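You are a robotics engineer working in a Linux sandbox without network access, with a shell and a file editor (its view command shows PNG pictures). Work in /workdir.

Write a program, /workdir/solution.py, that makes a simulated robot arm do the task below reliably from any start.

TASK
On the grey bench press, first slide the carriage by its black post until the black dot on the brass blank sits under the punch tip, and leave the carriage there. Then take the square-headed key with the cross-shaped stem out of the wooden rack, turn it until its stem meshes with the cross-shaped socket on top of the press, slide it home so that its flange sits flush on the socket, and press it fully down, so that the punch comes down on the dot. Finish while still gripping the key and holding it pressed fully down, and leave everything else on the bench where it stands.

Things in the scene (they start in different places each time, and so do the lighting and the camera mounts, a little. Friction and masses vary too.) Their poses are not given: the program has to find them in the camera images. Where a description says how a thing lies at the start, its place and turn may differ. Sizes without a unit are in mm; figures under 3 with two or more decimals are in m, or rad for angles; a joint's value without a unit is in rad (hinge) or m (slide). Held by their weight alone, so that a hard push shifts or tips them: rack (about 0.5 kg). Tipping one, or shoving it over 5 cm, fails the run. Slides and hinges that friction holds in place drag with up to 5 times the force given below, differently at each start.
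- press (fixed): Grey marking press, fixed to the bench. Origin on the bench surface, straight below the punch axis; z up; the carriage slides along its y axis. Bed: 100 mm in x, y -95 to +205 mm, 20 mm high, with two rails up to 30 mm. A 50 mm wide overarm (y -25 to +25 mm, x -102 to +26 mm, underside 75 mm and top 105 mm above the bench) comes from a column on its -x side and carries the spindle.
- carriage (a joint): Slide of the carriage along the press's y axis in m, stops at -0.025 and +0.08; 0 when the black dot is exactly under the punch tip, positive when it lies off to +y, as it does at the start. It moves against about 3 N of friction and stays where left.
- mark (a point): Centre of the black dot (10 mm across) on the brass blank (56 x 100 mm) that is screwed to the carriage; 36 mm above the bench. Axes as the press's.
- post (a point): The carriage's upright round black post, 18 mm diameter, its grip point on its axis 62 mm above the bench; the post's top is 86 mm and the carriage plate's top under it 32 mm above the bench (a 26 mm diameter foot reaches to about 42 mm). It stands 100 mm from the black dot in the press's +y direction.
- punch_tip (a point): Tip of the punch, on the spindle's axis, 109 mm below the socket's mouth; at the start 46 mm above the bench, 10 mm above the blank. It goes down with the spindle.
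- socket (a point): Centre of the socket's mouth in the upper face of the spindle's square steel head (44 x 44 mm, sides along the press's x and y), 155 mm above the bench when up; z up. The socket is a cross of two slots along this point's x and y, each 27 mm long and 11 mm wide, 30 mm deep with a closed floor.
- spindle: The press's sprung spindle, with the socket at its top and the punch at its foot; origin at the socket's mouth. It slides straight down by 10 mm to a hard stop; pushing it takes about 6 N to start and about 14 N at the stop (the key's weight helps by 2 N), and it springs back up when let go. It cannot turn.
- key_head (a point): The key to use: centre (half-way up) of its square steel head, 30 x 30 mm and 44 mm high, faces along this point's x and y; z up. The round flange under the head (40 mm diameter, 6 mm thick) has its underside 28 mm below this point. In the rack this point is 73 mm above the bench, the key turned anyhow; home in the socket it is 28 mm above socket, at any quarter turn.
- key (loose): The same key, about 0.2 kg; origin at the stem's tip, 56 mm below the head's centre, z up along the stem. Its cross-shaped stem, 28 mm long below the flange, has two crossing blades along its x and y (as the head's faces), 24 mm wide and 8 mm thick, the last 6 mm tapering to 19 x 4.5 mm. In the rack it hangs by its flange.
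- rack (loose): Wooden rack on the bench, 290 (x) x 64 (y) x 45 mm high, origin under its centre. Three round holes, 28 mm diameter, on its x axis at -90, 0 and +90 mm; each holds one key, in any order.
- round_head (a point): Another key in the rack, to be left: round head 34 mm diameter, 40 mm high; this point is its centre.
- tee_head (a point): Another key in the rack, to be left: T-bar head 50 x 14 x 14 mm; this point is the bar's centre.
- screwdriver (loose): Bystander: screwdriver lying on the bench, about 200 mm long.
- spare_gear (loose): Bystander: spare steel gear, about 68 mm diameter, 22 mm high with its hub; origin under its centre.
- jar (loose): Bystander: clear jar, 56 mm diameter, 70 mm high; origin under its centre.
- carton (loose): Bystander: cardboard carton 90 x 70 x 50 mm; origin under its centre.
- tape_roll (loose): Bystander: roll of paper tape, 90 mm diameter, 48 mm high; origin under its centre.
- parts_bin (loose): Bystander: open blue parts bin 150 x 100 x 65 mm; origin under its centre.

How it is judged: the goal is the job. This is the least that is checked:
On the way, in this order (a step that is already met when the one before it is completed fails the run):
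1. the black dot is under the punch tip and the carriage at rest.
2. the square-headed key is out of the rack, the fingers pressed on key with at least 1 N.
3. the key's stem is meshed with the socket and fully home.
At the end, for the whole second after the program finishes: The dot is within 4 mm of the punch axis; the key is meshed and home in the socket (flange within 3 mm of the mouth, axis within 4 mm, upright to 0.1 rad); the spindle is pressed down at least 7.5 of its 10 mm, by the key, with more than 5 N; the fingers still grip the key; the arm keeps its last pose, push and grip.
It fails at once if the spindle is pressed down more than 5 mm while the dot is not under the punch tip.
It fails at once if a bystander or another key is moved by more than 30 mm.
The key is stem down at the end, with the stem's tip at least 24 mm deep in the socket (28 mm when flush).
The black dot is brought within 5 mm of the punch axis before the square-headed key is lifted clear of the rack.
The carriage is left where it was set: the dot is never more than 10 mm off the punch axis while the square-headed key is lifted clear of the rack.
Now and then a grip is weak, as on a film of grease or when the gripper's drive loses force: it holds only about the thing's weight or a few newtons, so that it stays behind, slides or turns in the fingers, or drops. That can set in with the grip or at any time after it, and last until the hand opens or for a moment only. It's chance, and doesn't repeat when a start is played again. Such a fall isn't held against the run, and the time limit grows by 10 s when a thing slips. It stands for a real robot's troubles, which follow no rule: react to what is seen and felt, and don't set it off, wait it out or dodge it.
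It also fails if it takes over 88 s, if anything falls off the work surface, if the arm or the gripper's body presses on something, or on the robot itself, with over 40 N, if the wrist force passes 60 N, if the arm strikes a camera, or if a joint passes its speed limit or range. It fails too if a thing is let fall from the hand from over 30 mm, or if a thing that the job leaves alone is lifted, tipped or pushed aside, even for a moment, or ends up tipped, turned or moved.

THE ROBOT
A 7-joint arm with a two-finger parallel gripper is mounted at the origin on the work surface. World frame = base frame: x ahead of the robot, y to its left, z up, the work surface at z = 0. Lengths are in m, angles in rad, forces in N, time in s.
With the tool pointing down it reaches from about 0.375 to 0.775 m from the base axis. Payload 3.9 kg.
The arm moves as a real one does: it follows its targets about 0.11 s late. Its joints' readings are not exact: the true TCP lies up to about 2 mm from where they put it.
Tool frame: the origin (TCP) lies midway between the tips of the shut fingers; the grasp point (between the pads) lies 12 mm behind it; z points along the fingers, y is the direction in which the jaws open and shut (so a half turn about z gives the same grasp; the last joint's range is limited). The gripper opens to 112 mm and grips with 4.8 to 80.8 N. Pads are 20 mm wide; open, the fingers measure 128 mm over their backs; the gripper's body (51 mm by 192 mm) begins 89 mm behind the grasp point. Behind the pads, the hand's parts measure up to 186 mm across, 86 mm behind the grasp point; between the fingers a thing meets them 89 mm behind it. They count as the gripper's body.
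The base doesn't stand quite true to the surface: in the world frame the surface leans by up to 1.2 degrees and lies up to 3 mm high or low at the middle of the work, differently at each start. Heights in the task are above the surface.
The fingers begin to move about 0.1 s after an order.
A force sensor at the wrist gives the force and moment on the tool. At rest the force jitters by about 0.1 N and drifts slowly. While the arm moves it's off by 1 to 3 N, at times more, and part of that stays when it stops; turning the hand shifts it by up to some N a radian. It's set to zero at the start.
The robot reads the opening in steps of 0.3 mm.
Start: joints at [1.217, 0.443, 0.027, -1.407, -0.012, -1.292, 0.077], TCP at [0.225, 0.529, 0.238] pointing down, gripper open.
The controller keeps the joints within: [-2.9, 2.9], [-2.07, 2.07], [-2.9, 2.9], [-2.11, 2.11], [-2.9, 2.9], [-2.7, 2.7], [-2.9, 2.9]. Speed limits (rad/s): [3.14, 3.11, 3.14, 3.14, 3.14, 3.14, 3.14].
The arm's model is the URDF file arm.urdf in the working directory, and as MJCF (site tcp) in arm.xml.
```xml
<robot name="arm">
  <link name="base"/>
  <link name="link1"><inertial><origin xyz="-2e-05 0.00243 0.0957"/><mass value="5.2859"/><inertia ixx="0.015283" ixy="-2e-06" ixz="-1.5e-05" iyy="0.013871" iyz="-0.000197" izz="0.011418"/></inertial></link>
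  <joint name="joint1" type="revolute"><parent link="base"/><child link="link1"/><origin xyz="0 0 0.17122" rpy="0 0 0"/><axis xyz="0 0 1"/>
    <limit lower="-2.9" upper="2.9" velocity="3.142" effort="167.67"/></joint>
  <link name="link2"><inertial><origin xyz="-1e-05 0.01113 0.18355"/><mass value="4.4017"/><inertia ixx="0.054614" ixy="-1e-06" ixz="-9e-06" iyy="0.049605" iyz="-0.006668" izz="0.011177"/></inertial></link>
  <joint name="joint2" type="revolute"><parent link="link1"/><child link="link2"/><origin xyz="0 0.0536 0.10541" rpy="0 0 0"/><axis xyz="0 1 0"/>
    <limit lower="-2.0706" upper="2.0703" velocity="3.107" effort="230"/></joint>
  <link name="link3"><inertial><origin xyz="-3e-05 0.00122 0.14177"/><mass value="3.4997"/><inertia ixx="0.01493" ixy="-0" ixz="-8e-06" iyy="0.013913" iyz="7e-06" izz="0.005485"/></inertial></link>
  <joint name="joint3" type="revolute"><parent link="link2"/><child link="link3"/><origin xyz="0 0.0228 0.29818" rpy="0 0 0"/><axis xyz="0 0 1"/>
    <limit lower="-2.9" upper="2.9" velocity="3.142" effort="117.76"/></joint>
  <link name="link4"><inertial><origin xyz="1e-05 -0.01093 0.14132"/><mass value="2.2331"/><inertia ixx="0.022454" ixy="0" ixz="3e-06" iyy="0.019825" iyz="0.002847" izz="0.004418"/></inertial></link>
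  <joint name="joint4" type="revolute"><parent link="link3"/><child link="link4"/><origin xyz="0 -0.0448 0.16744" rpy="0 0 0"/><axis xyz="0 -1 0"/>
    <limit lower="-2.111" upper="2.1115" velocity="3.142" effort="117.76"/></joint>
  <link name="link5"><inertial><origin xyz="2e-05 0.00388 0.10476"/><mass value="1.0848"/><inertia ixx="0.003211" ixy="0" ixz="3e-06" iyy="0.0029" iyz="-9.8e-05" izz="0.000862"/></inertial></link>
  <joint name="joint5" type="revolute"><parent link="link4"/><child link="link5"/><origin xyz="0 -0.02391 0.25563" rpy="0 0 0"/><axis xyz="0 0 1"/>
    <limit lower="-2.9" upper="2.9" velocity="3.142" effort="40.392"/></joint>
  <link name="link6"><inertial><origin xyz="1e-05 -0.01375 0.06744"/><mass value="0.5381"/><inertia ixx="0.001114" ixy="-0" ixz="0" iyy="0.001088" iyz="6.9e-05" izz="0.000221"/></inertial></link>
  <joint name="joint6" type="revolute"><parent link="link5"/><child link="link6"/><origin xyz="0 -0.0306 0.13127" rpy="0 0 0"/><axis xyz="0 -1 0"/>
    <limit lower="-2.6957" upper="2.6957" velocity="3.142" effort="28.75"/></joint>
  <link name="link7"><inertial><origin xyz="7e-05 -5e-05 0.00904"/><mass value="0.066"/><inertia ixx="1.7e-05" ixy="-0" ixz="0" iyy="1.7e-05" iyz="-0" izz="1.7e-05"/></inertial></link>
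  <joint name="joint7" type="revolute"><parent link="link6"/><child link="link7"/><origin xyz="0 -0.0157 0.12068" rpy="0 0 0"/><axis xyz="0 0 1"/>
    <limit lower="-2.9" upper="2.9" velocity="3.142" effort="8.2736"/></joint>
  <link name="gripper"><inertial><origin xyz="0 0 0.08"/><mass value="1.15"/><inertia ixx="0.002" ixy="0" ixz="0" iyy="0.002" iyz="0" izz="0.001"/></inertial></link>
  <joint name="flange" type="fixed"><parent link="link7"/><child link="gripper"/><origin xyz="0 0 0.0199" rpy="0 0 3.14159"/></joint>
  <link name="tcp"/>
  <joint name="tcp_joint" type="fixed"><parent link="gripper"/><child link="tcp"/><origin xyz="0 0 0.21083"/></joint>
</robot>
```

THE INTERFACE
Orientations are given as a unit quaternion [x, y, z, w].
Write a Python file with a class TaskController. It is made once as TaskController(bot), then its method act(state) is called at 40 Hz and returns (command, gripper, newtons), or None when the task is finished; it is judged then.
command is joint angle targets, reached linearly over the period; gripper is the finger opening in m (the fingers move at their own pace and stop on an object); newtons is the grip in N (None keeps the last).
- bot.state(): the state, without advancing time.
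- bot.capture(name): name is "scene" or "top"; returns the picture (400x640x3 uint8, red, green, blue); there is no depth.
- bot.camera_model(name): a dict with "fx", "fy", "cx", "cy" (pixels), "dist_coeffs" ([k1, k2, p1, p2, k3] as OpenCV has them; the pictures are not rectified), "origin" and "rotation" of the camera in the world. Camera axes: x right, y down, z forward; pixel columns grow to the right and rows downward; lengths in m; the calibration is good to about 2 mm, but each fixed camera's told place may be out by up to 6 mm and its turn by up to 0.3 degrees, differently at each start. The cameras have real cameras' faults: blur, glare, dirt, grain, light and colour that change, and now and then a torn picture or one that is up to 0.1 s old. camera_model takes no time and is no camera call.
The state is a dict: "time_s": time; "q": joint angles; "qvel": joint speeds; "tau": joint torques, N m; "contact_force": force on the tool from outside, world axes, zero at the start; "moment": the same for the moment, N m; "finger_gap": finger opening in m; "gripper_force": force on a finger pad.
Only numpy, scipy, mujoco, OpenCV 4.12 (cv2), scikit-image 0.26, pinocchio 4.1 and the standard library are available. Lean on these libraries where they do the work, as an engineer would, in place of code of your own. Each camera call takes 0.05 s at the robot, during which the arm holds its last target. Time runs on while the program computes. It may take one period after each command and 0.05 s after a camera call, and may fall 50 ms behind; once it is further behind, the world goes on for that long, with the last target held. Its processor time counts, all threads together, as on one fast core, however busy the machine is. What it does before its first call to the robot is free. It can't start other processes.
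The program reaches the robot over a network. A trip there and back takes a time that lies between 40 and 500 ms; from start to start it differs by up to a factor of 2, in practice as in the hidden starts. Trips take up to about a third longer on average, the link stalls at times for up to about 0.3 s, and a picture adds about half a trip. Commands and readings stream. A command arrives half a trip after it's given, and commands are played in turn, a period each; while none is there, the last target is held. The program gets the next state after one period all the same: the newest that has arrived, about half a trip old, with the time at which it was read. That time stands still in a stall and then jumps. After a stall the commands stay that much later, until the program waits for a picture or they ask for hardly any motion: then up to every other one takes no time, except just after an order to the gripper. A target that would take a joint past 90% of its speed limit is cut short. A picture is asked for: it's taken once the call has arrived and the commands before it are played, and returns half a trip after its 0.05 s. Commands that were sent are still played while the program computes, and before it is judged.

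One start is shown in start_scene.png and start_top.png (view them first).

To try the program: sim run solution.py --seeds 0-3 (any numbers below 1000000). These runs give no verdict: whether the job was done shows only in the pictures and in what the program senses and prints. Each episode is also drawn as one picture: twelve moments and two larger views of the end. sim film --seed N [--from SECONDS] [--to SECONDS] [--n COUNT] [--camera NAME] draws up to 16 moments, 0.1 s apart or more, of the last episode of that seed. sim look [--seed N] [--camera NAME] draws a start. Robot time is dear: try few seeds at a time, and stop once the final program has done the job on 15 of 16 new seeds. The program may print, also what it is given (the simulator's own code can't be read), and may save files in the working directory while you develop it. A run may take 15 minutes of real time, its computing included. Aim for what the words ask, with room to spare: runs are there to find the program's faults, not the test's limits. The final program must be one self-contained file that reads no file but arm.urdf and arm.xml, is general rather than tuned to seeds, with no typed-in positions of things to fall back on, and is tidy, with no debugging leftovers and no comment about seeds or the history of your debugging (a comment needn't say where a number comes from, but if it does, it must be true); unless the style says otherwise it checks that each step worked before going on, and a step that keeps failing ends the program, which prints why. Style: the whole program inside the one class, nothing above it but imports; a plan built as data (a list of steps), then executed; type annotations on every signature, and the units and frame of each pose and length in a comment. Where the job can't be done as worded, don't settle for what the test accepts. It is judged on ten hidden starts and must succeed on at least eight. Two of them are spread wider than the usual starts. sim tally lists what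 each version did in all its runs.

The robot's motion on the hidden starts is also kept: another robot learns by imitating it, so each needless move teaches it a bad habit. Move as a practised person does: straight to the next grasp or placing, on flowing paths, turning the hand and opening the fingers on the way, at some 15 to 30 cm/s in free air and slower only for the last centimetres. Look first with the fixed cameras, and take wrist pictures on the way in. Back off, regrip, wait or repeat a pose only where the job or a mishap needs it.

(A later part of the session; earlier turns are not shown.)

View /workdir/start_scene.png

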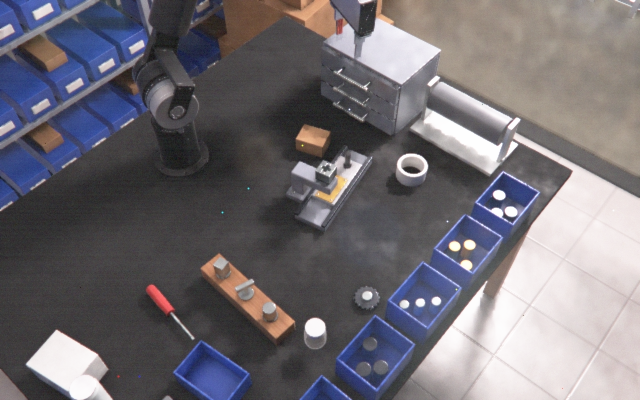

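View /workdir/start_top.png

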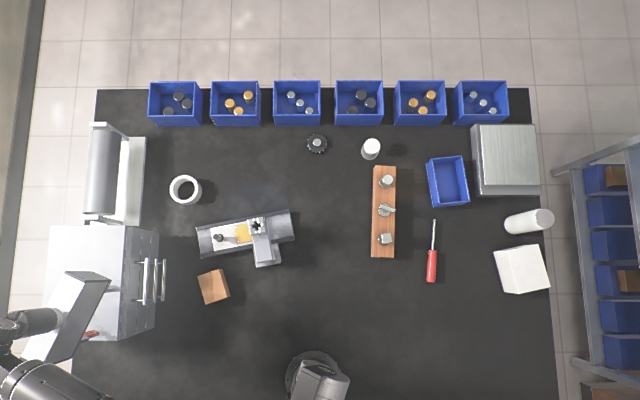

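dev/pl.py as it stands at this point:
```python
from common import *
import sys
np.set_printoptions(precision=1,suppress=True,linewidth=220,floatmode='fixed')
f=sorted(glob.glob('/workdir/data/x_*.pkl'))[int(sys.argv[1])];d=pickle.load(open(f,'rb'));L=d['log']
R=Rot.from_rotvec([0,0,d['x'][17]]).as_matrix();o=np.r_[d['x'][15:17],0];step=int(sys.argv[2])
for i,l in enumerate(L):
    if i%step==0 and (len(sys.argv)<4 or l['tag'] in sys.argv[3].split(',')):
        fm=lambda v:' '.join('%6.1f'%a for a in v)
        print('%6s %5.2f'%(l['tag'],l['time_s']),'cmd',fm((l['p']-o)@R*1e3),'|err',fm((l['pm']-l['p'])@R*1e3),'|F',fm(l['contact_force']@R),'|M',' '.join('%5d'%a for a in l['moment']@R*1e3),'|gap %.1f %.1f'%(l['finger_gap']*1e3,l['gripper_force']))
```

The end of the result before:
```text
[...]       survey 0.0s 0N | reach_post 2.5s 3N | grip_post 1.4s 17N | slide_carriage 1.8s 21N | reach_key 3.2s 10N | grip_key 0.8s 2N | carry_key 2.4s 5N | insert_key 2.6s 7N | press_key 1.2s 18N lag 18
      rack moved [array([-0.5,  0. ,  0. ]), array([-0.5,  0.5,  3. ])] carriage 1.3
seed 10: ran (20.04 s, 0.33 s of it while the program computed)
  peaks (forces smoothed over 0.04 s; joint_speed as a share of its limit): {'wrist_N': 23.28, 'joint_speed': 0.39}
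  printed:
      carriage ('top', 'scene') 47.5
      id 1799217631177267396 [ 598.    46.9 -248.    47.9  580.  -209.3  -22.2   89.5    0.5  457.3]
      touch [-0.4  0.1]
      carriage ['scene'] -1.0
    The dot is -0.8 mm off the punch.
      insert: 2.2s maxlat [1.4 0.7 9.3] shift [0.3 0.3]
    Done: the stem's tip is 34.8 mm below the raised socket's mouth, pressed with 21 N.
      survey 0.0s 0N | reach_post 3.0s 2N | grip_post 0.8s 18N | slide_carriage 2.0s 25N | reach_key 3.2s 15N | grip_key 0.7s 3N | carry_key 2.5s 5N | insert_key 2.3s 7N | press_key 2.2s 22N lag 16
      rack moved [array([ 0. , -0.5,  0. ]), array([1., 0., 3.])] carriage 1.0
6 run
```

```bash
cd /workdir/dev; ls ../data | grep -n x_ | tail -6; python pl.py -3 8 carry_key,insert_key,press_key | cut -c1-140 | tail -62; echo;  python pl.py -5 3 slide_carriage,reach_key | head -42| cut -c1-140; echo; python pl.py -1 4 insert_key,press_key | tail -30
```

```text
27:x_1799217526879595301.pkl
28:x_1799217526963119665.pkl
29:x_1799217526978081898.pkl
30:x_1799217527042815144.pkl
31:x_1799217630926662646.pkl
32:x_1799217631177267396.pkl
carry_key 12.96 cmd -114.3 -406.4  199.7 |err   -5.4  -17.3  -97.1 |F   -1.6    1.3   -1.8 |M    -3    22     4 |gap 30.0 25.6
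carry_key 13.15 cmd -104.8 -372.6  221.9 |err  -15.0  -51.4  -74.7 |F   -1.7    0.7   -1.7 |M   -28    26     2 |gap 30.0 25.6
carry_key 13.36 cmd  -89.7 -318.7  227.0 |err  -27.3  -95.7  -32.6 |F   -0.4   -1.0   -1.1 |M   -75    50    -1 |gap 30.0 25.6
carry_key 13.55 cmd  -73.4 -261.0  227.8 |err  -35.5 -125.1   -8.9 |F   -1.0   -1.4   -2.1 |M   -80    51     1 |gap 30.0 25.6
carry_key 13.75 cmd  -57.2 -203.2  228.5 |err  -37.4 -133.6   -0.9 |F    0.3   -0.7   -2.2 |M   -36    21     6 |gap 30.0 25.6
carry_key 13.95 cmd  -41.0 -145.5  229.3 |err  -36.9 -134.1    2.9 |F   -1.7    0.3   -2.5 |M    -3    28     6 |gap 30.0 25.6
carry_key 14.14 cmd  -24.7  -87.7  230.0 |err  -36.8 -136.0    4.4 |F   -1.1    0.6   -0.4 |M   -12    30     0 |gap 30.0 25.6
carry_key 14.35 cmd  -11.0  -38.7  228.9 |err  -33.2 -124.3    6.3 |F    0.1   -0.3   -2.3 |M   -22    20     0 |gap 30.0 25.6
carry_key 14.55 cmd   -3.6  -12.5  225.0 |err  -23.9  -92.9   11.2 |F   -0.3    1.8   -2.9 |M   -22    14    -5 |gap 30.0 25.6
carry_key 14.75 cmd   -0.9   -2.9  216.6 |err  -11.6  -49.8   19.1 |F   -1.1    1.1   -1.6 |M    63     0     8 |gap 30.0 25.6
carry_key 14.94 cmd   -0.9   -2.8  209.2 |err   -3.0  -18.6   21.8 |F   -0.1    0.3    0.3 |M    35   -10     2 |gap 30.0 25.6
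insert_key 15.14 cmd   -0.8   -2.7  205.7 |err   -1.5   -3.3   15.4 |F   -1.4    0.5   -2.7 |M   -19   170     1 |gap 30.0 25.6
insert_key 15.35 cmd   -0.8   -2.7  202.5 |err    0.8   -0.4    9.2 |F   -0.5   -0.1   -2.0 |M   -18    25    -3 |gap 30.0 25.6
insert_key 15.50 cmd   -0.8   -2.7  202.1 |err    0.6   -0.4    6.9 |F   -0.4    0.5   -1.5 |M    -9    10     5 |gap 30.0 25.6
insert_key 15.73 cmd   -0.8   -2.6  198.0 |err    0.0   -0.3    5.1 |F   -0.1   -0.2   -2.3 |M   -10     7     3 |gap 30.0 25.6
insert_key 15.94 cmd   -0.8   -2.6  195.5 |err    0.1   -0.2    6.6 |F   -0.4    0.1   -1.4 |M   -42     3     5 |gap 30.0 25.6
insert_key 16.15 cmd   -0.8   -2.6  192.6 |err   -0.1    0.2    5.2 |F   -0.4    0.6   -1.3 |M   -13    16     1 |gap 30.0 25.6
insert_key 16.30 cmd   -0.8   -2.5  189.4 |err   -0.2    0.1    6.2 |F   -0.6    0.3   -1.8 |M    -6     6     0 |gap 30.0 25.6
insert_key 16.55 cmd   -0.8   -2.5  184.4 |err   -0.0    0.2    8.1 |F    0.1    0.7   -1.8 |M    -2    17    -1 |gap 30.0 25.6
insert_key 16.75 cmd   -0.7   -2.4  178.7 |err   -0.1    0.1   10.3 |F   -0.2    0.3   -1.9 |M   -15    15     0 |gap 30.0 25.6
insert_key 16.94 cmd   -0.7   -2.4  174.5 |err   -0.1    0.3   10.0 |F   -0.7    0.3   -1.4 |M    -4    14     0 |gap 30.0 25.6
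insert_key 17.15 cmd   -0.7   -2.3  168.6 |err   -0.3    0.7    9.9 |F   -0.4   -0.2   -1.5 |M   -14     2     6 |gap 30.0 25.6
insert_key 17.36 cmd   -0.7   -2.3  164.7 |err   -0.1    0.7    9.9 |F   -1.0    0.1    3.0 |M   -16   138     0 |gap 30.0 25.6
press_key 17.54 cmd   -0.7   -2.3  164.1 |err    0.0    0.6    5.2 |F   -0.9    0.3    2.2 |M    -5    68     4 |gap 30.0 25.6
press_key 17.73 cmd   -0.7   -2.3  164.1 |err    0.1    0.6    0.9 |F   -0.8    0.3    4.5 |M     3    54     0 |gap 30.0 26.6
press_key 17.95 cmd   -0.7   -2.2  163.5 |err    0.1    0.6    0.9 |F   -1.1    0.4    4.8 |M    18    89     4 |gap 30.0 25.6
press_key 18.16 cmd   -0.7   -2.2  163.3 |err    0.1    0.6    1.0 |F   -1.2    0.4    5.0 |M    25    49     6 |gap 30.0 25.6
press_key 18.35 cmd   -0.7   -2.2  163.1 |err    0.1    0.6    0.9 |F   -1.3    0.4    5.3 |M    16    88     3 |gap 30.0 25.6
press_key 18.56 cmd   -0.7   -2.2  162.6 |err    0.1    0.6    1.4 |F   -1.3    0.4    5.3 |M    23    92     3 |gap 30.0 25.6
press_key 18.74 cmd   -0.7   -2.2  162.5 |err    0.1    0.6    1.1 |F   -1.3    0.4    5.6 |M    39    76     9 |gap 30.0 25.6
press_key 18.91 cmd   -0.7   -2.2  162.2 |err    0.1    0.6    0.8 |F   -1.5    0.2    6.3 |M    55    95     7 |gap 30.0 25.7
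press_key 19.12 cmd   -0.7   -2.2  161.8 |err    0.1    0.6    1.0 |F   -1.3    0.2    6.1 |M    60   110     9 |gap 30.0 25.6
press_key 19.33 cmd   -0.7   -2.2  161.6 |err    0.1    0.6    0.9 |F   -1.2    0.4    6.3 |M    67   131     8 |gap 30.0 25.6
press_key 19.55 cmd   -0.7   -2.2  161.2 |err    0.1    0.6    0.9 |F   -1.3    0.6    6.7 |M    85   143     6 |gap 30.0 25.6
press_key 19.74 cmd   -0.7   -2.2  160.9 |err    0.1    0.6    1.1 |F   -1.4    0.6    6.6 |M    74   160    14 |gap 30.0 25.6
press_key 19.92 cmd   -0.7   -2.3  165.7 |err    0.1    0.7   -4.0 |F   -1.7    0.7    7.1 |M    78   182     5 |gap 30.0 25.6
press_key 20.14 cmd   -0.7   -2.4  172.9 |err    0.1    0.8  -11.5 |F   -1.8    0.8    7.4 |M    86   185     2 |gap 30.0 25.6
press_key 20.35 cmd   -0.7   -2.4  172.9 |err   -0.4    0.5  -10.6 |F    0.8    0.9    6.2 |M   110  -455     5 |gap 30.0 25.6
press_key 20.52 cmd   -0.7   -2.4  172.9 |err   -0.9    0.3   -8.2 |F    1.1    0.6    5.1 |M    87  -459     5 |gap 30.0 25.6
press_key 20.75 cmd   -0.7   -2.4  172.9 |err   -1.0    0.2   -5.4 |F    2.8    0.7   -2.1 |M    28  -794    10 |gap 30.0 25.6
press_key 20.95 cmd   -1.6   -2.3  168.1 |err    0.0   -0.4    3.1 |F    0.6    0.3   -1.7 |M    -2  -204     2 |gap 30.0 25.6
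press_key 21.14 cmd   -0.8   -2.0  172.2 |err   -0.7   -0.6   -0.1 |F   -0.2    0.3    0.1 |M    -9     0     1 |gap 30.8 0.0
press_key 21.34 cmd   -0.7   -2.0  172.8 |err    0.4   -0.1   -1.6 |F   -0.5    0.5   -0.1 |M   -13     4     9 |gap 52.6 0.0
press_key 21.53 cmd   -0.7   -2.0  172.8 |err   -0.0   -0.3   -2.1 |F    0.1    0.3    0.1 |M    13   -25    12 |gap 58.0 0.0
press_key 21.76 cmd   -0.7   -2.0  172.8 |err   -0.3   -0.4   -1.0 |F   -0.3    0.2   -0.1 |M   -10     6     0 |gap 50.4 0.0
press_key 21.96 cmd   -0.7   -2.0  172.8 |err   -0.1   -0.3   -0.5 |F   -0.1    0.4   -0.8 |M    -7   -41    -2 |gap 30.0 6.0
insert_key 22.11 cmd   -0.8   -2.0  171.6 |err   -0.0   -0.3    0.8 |F   -0.2    0.4   -1.0 |M    -9     1    13 |gap 30.0 6.0
insert_key 22.31 cmd   -0.7   -1.9  165.7 |err   -0.2   -0.1    6.8 |F   -0.2    0.1   -1.5 |M   -58     7    -1 |gap 29.7 70.0
insert_key 22.54 cmd   -0.7   -1.8  161.1 |err   -0.2   -0.2   11.4 |F   -0.2   -0.0   -1.7 |M   -42    10     3 |gap 29.7 70.0
press_key 22.76 cmd   -0.7   -1.9  160.0 |err    1.3    0.0   10.6 |F   -1.7   -1.8    5.9 |M  -548   526    25 |gap 29.7 70.0
press_key 22.93 cmd   -0.7   -1.9  158.6 |err    1.3    0.0    9.9 |F   -2.6   -2.1    7.6 |M  -566   700    22 |gap 29.7 70.0
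press_key 23.16 cmd   -0.7   -1.9  157.0 |err    1.3    0.0   10.7 |F   -2.9   -2.4    8.1 |M  -677   720    30 |gap 29.7 70.0
press_key 23.35 cmd   -0.7   -1.9  155.4 |err    1.4    0.0   11.0 |F   -2.7   -2.5    9.1 |M  -664   784    33 |gap 29.7 70.0
press_key 23.55 cmd   -0.7   -1.9  154.3 |err    1.4    0.1   10.6 |F   -3.4   -2.1   10.4 |M  -631   885    30 |gap 29.7 70.0
press_key 23.76 cmd   -0.7   -1.9  154.1 |err    1.4    0.1    9.4 |F   -3.2   -2.1   11.4 |M  -638   943    20 |gap 29.7 70.0
press_key 23.93 cmd   -0.7   -1.9  153.7 |err    1.4    0.1    8.8 |F   -3.5   -2.2   12.2 |M  -630   972    38 |gap 29.7 70.0
press_key 24.15 cmd   -0.7   -1.9  153.4 |err    1.5    0.1    9.0 |F   -3.7   -2.5   12.9 |M  -661  1021    39 |gap 29.7 70.0
press_key 24.36 cmd   -0.7   -1.9  153.2 |err    1.6    0.1    9.1 |F   -3.5   -3.3   14.1 |M  -882  1051    49 |gap 29.7 70.0
press_key 24.55 cmd   -0.7   -1.9  153.1 |err    1.6    0.1    9.2 |F   -4.1   -3.3   16.7 |M  -859  1128    41 |gap 29.7 70.0
press_key 24.72 cmd   -0.7   -1.8  152.9 |err    1.6    0.1    9.4 |F   -3.9   -3.3   16.8 |M  -844  1121    41 |gap 29.7 70.0
press_key 24.93 cmd   -0.7   -1.8  152.8 |err    1.7    0.1    9.5 |F   -4.6   -3.4   17.1 |M  -919  1348    55 |gap 29.7 70.0
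press_key 25.15 cmd   -0.7   -1.8  152.7 |err    1.7    0.1    9.5 |F   -5.7   -1.6   20.1 |M  -438  1571    44 |gap 29.7 70.0

slide_carriage  4.84 cmd    0.4  163.3   54.4 |err    0.0    0.1   -0.3 |F   -6.8    0.4   10.8 |M   289  2093    38 |gap 17.3 6.0
slide_carriage  4.92 cmd    0.4  161.9   54.4 |err    0.0    1.5   -0.3 |F   -7.0    0.3   10.8 |M   300  2097    51 |gap 17.3 6.0
slide_carriage  5.02 cmd    0.4  159.1   54.4 |err    0.0    4.3   -0.3 |F   -6.9    0.2   10.8 |M   296  2087    42 |gap 17.3 6.0
slide_carriage  5.08 cmd    0.4  154.9   54.4 |err   -0.0    8.5   -0.4 |F   -8.3    0.3   12.6 |M   327  2124    54 |gap 16.4 69.9
slide_carriage  5.14 cmd    0.4  149.3   54.5 |err   -0.1   14.1   -0.4 |F   -2.3    2.0   21.7 |M   756   925    48 |gap 16.4 69.9
slide_carriage  5.22 cmd    0.4  142.2   54.5 |err   -0.1   21.2   -0.5 |F   -3.8    2.9   30.9 |M   883  1363    37 |gap 16.4 69.9
slide_carriage  5.32 cmd    0.4  134.7   54.5 |err   -0.0   28.6   -0.5 |F   -4.4    9.8   15.8 |M  2367  1460    -3 |gap 16.4 69.9
slide_carriage  5.39 cmd    0.4  127.2   54.6 |err    0.0   35.5   -0.4 |F   -3.6   11.8    7.0 |M  2682  1307  -139 |gap 16.4 69.9
slide_carriage  5.46 cmd    0.4  119.9   54.6 |err    0.0   40.6   -0.5 |F   -3.0   11.8    7.8 |M  2693  1306  -174 |gap 16.4 69.9
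slide_carriage  5.53 cmd    0.4  113.7   54.6 |err    0.1   42.3   -0.5 |F   -3.6   11.4    7.9 |M  2718  1334  -186 |gap 16.4 69.9
slide_carriage  5.62 cmd    0.4  109.0   54.7 |err    0.1   40.3   -0.5 |F   -3.1   11.5    8.7 |M  2735  1299  -195 |gap 16.4 69.9
slide_carriage  5.69 cmd    0.4  105.8   54.7 |err    0.1   36.4   -0.5 |F   -2.9   12.0    8.0 |M  2713  1242  -177 |gap 16.4 69.9
slide_carriage  5.77 cmd    0.4  104.1   54.7 |err    0.2   30.6   -0.5 |F   -2.5   11.6    7.6 |M  2709  1200  -167 |gap 16.4 69.9
slide_carriage  5.84 cmd    0.4  104.0   54.7 |err    0.2   23.3   -0.5 |F   -2.3   11.8    7.8 |M  2681  1139  -161 |gap 16.4 69.9
slide_carriage  5.92 cmd    0.4  104.0   54.7 |err    0.2   16.4   -0.5 |F   -2.2   10.9    8.2 |M  2620  1085  -147 |gap 16.4 69.9
slide_carriage  5.97 cmd    0.4  104.0   54.7 |err    0.2   11.9   -0.5 |F   -1.3   10.4    7.0 |M  2591  1060  -138 |gap 16.4 69.9
slide_carriage  6.07 cmd    0.4  104.0   54.7 |err    0.3    6.6   -0.5 |F   -2.4   10.5    7.3 |M  2553  1021  -126 |gap 16.4 69.9
slide_carriage  6.10 cmd    0.4  103.8   54.7 |err    0.3    5.4   -0.5 |F   -2.1   10.6    7.9 |M  2533  1003  -129 |gap 16.4 69.9
slide_carriage  6.20 cmd    0.4  102.8   54.7 |err    0.3    4.3   -0.5 |F   -1.5   10.9    7.8 |M  2499   997  -125 |gap 16.4 69.9
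slide_carriage  6.28 cmd    0.4  101.8   54.7 |err    0.3    5.1   -0.6 |F   -1.8   10.8    7.4 |M  2511   992  -133 |gap 16.4 69.9
slide_carriage  6.37 cmd    0.4  100.7   54.7 |err    0.3    6.1   -0.6 |F   -1.5   10.7    7.4 |M  2502   988  -142 |gap 16.4 69.9
slide_carriage  6.42 cmd    0.4   99.7   54.7 |err    0.3    7.2   -0.6 |F   -1.5   10.8    7.4 |M  2495   999  -150 |gap 16.4 69.9
slide_carriage  6.52 cmd    0.4   98.6   54.7 |err    0.3    7.6   -0.6 |F   -1.4   10.9    7.7 |M  2572  1000  -178 |gap 16.4 69.9
slide_carriage  6.58 cmd    0.4   98.5   54.7 |err    0.3    6.9   -0.6 |F   -1.3   11.1    7.2 |M  2558   993  -150 |gap 16.4 69.9
slide_carriage  6.65 cmd    0.4   98.5   54.7 |err    0.3    6.0   -0.6 |F   -1.7   10.9    7.6 |M  2544   980  -149 |gap 16.4 69.9
slide_carriage  6.73 cmd    0.4   98.5   54.7 |err    0.3    4.8   -0.6 |F   -1.5   10.9    7.4 |M  2541   968  -143 |gap 16.4 69.9
slide_carriage  6.82 cmd    0.4   98.5   54.7 |err    0.3    3.8   -0.6 |F   -1.4   10.7    7.4 |M  2524   965  -136 |gap 16.4 69.9
slide_carriage  6.88 cmd    0.4   98.5   54.7 |err    0.3    3.2   -0.6 |F   -1.5   10.8    7.4 |M  2510   954  -132 |gap 16.4 69.9
slide_carriage  6.95 cmd    0.4   98.5   54.7 |err    0.3    3.0   -0.6 |F   -1.3   10.7    7.4 |M  2523   969  -142 |gap 16.4 69.9
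reach_key  7.38 cmd    0.5   99.6   54.5 |err    0.2    1.9   -0.4 |F   -1.2   11.1    7.2 |M  2517   963  -151 |gap 16.4 69.9
reach_key  7.46 cmd    0.7  100.7   54.3 |err    0.1    0.8   -0.1 |F   -1.3   10.7    7.4 |M  2530   967  -141 |gap 16.4 69.9
reach_key  7.54 cmd    0.7  101.5   54.3 |err   -0.0    0.0   -0.1 |F   -1.1   10.8    7.3 |M  2519   964  -158 |gap 16.4 69.9
reach_key  7.62 cmd    0.7  101.5   55.6 |err   -0.0   -0.0   -1.4 |F   -1.4   10.7    7.4 |M  2511   958  -152 |gap 16.4 69.9
reach_key  7.70 cmd    0.8  101.5   59.0 |err    0.2   -0.8   -4.8 |F    2.3   -4.0   -0.2 |M  -275   -11    43 |gap 19.2 0.0
reach_key  7.77 cmd    0.8  101.5   64.0 |err    0.6   -0.9   -9.8 |F    2.6   -2.2    0.4 |M  -138   -16    46 |gap 26.0 0.0
reach_key  7.84 cmd    0.9  101.6   69.2 |err    0.5   -0.8  -15.0 |F    2.1   -0.3    0.0 |M    48    -6    49 |gap 35.1 0.0
reach_key  7.92 cmd    0.9  101.6   74.5 |err    0.5   -0.8  -20.3 |F    2.4   -1.5    0.1 |M     2    -6    49 |gap 45.3 0.0
reach_key  8.00 cmd    1.0  101.6   81.0 |err   -0.9   -1.0  -26.5 |F    2.5   -1.0   -0.2 |M     2   -43    43 |gap 54.3 0.0
reach_key  8.05 cmd    1.1  101.7   90.4 |err   -2.6   -1.6  -34.2 |F    2.0   -1.0   -0.8 |M   -19    42    49 |gap 56.6 0.0
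reach_key  8.15 cmd    1.2  101.5  103.1 |err   -2.1   -2.2  -39.5 |F    1.7   -1.7    0.3 |M    -8   -10    49 |gap 57.7 0.0
reach_key  8.22 cmd    1.0   99.9  119.0 |err   -1.0   -0.3  -49.6 |F    1.6   -2.0    0.6 |M     4   -23    40 |gap 58.0 0.0
reach_key  8.28 cmd    0.3   95.8  136.0 |err    0.2    4.3  -61.4 |F    2.6   -0.8   -0.1 |M    11   -18    48 |gap 58.0 0.0

insert_key 15.09 cmd    2.9   -0.9  179.4 |err    0.1    0.0    8.7 |F    0.7   -0.1   -1.9 |M    -5    -7     2 |gap 29.7 70.0
insert_key 15.18 cmd    2.8   -0.8  176.5 |err    0.2    0.0   10.0 |F   -0.1   -0.2   -1.8 |M     2   -21   -11 |gap 29.7 70.0
insert_key 15.29 cmd    2.8   -0.8  173.7 |err    0.2    0.0    9.9 |F   -0.4    0.1   -2.5 |M     2   -23     0 |gap 29.7 70.0
insert_key 15.38 cmd    2.7   -0.8  171.2 |err    0.1   -0.0    9.8 |F   -0.1   -0.4   -1.8 |M   -13   -29   -10 |gap 29.7 70.0
insert_key 15.50 cmd    2.7   -0.8  168.2 |err   -0.1    0.5    9.1 |F   -0.0    0.1   -2.2 |M    -6   -16    -4 |gap 29.7 70.0
insert_key 15.58 cmd    2.6   -0.8  165.2 |err   -0.1    0.4    9.7 |F    0.3   -0.4   -1.9 |M    15    -7   -11 |gap 29.7 70.0
insert_key 15.67 cmd    2.6   -0.8  163.7 |err    0.2    0.3    9.8 |F   -1.0   -0.1    5.6 |M   -48   264   -18 |gap 29.7 70.0
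insert_key 15.76 cmd    2.6   -0.8  163.2 |err    0.4    0.3    8.3 |F   -1.3   -0.1    7.2 |M   -63   333   -19 |gap 29.7 70.0
press_key 15.88 cmd    2.6   -0.8  163.1 |err    0.4    0.3    5.3 |F   -0.7    0.0    9.0 |M  -121   404   -32 |gap 29.7 70.0
press_key 16.00 cmd    2.6   -0.8  163.1 |err    0.4    0.3    2.7 |F   -1.7    0.2   11.2 |M   -90   489   -45 |gap 29.7 70.0
press_key 16.09 cmd    2.6   -0.8  162.9 |err    0.4    0.3    2.3 |F   -2.1    0.4   11.4 |M   -76   553   -49 |gap 29.7 70.0
press_key 16.19 cmd    2.6   -0.8  162.5 |err    0.5    0.3    2.5 |F   -1.9   -0.4   11.4 |M  -213   486   -41 |gap 29.7 70.0
press_key 16.29 cmd    2.6   -0.8  162.3 |err    0.5    0.3    2.7 |F   -1.9   -0.2   11.6 |M  -222   503   -39 |gap 29.7 70.0
press_key 16.38 cmd    2.6   -0.8  162.3 |err    0.5    0.3    2.6 |F   -2.0   -0.3   11.7 |M  -223   524   -42 |gap 29.7 70.0
press_key 16.49 cmd    2.6   -0.8  162.2 |err    0.5    0.3    2.5 |F   -1.9    0.0   11.9 |M  -242   544   -41 |gap 29.7 70.0
press_key 16.58 cmd    2.6   -0.8  161.9 |err    0.5    0.3    2.7 |F   -2.1   -0.2   11.7 |M  -221   540   -47 |gap 29.7 70.0
press_key 16.69 cmd    2.6   -0.8  161.6 |err    0.5    0.3    3.0 |F   -2.2   -0.2   12.1 |M  -227   550   -46 |gap 29.7 70.0
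press_key 16.78 cmd    2.6   -0.8  161.5 |err    0.5    0.3    3.0 |F   -2.4   -0.0   11.8 |M  -237   561   -42 |gap 29.7 70.0
press_key 16.88 cmd    2.6   -0.8  161.5 |err    0.5    0.3    3.0 |F   -2.6   -0.1   13.5 |M  -207   642   -51 |gap 29.7 70.0
press_key 16.96 cmd    2.6   -0.8  161.4 |err    0.6    0.4    3.1 |F   -2.0   -1.0   14.1 |M  -389   564   -30 |gap 29.7 70.0
press_key 17.09 cmd    2.6   -0.8  161.2 |err    0.6    0.4    3.3 |F   -2.2   -0.7   15.1 |M  -396   629   -45 |gap 29.7 70.0
press_key 17.19 cmd    2.6   -0.8  161.0 |err    0.6    0.4    3.4 |F   -2.4   -0.5   15.5 |M  -372   656   -57 |gap 29.7 70.0
press_key 17.29 cmd    2.6   -0.8  161.0 |err    0.6    0.4    3.4 |F   -2.9   -0.5   16.2 |M  -352   714   -57 |gap 29.7 70.0
press_key 17.39 cmd    2.6   -0.8  161.0 |err    0.7    0.4    3.4 |F   -2.7   -0.6   17.1 |M  -376   662   -49 |gap 29.7 70.0
press_key 17.50 cmd    2.6   -0.8  160.9 |err    0.8    0.4    3.5 |F   -2.3   -1.3   17.0 |M  -543   642   -43 |gap 29.7 70.0
press_key 17.58 cmd    2.6   -0.8  160.8 |err    0.8    0.4    3.6 |F   -2.2   -1.1   17.0 |M  -546   631   -40 |gap 29.7 70.0
press_key 17.70 cmd    2.6   -0.8  160.7 |err    0.8    0.4    3.7 |F   -2.3   -1.1   16.9 |M  -537   633   -37 |gap 29.7 70.0
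press_key 17.79 cmd    2.6   -0.8  160.7 |err    0.8    0.4    3.7 |F   -2.3   -1.2   17.1 |M  -542   636   -55 |gap 29.7 70.0
press_key 17.88 cmd    2.6   -0.8  160.6 |err    0.8    0.4    3.8 |F   -2.5   -1.2   17.1 |M  -549   636   -37 |gap 29.7 70.0
press_key 18.00 cmd    2.6   -0.8  160.5 |err    1.1    0.4    3.8 |F   -3.0    0.6   21.4 |M  -164   878    -4 |gap 29.7 70.0
```

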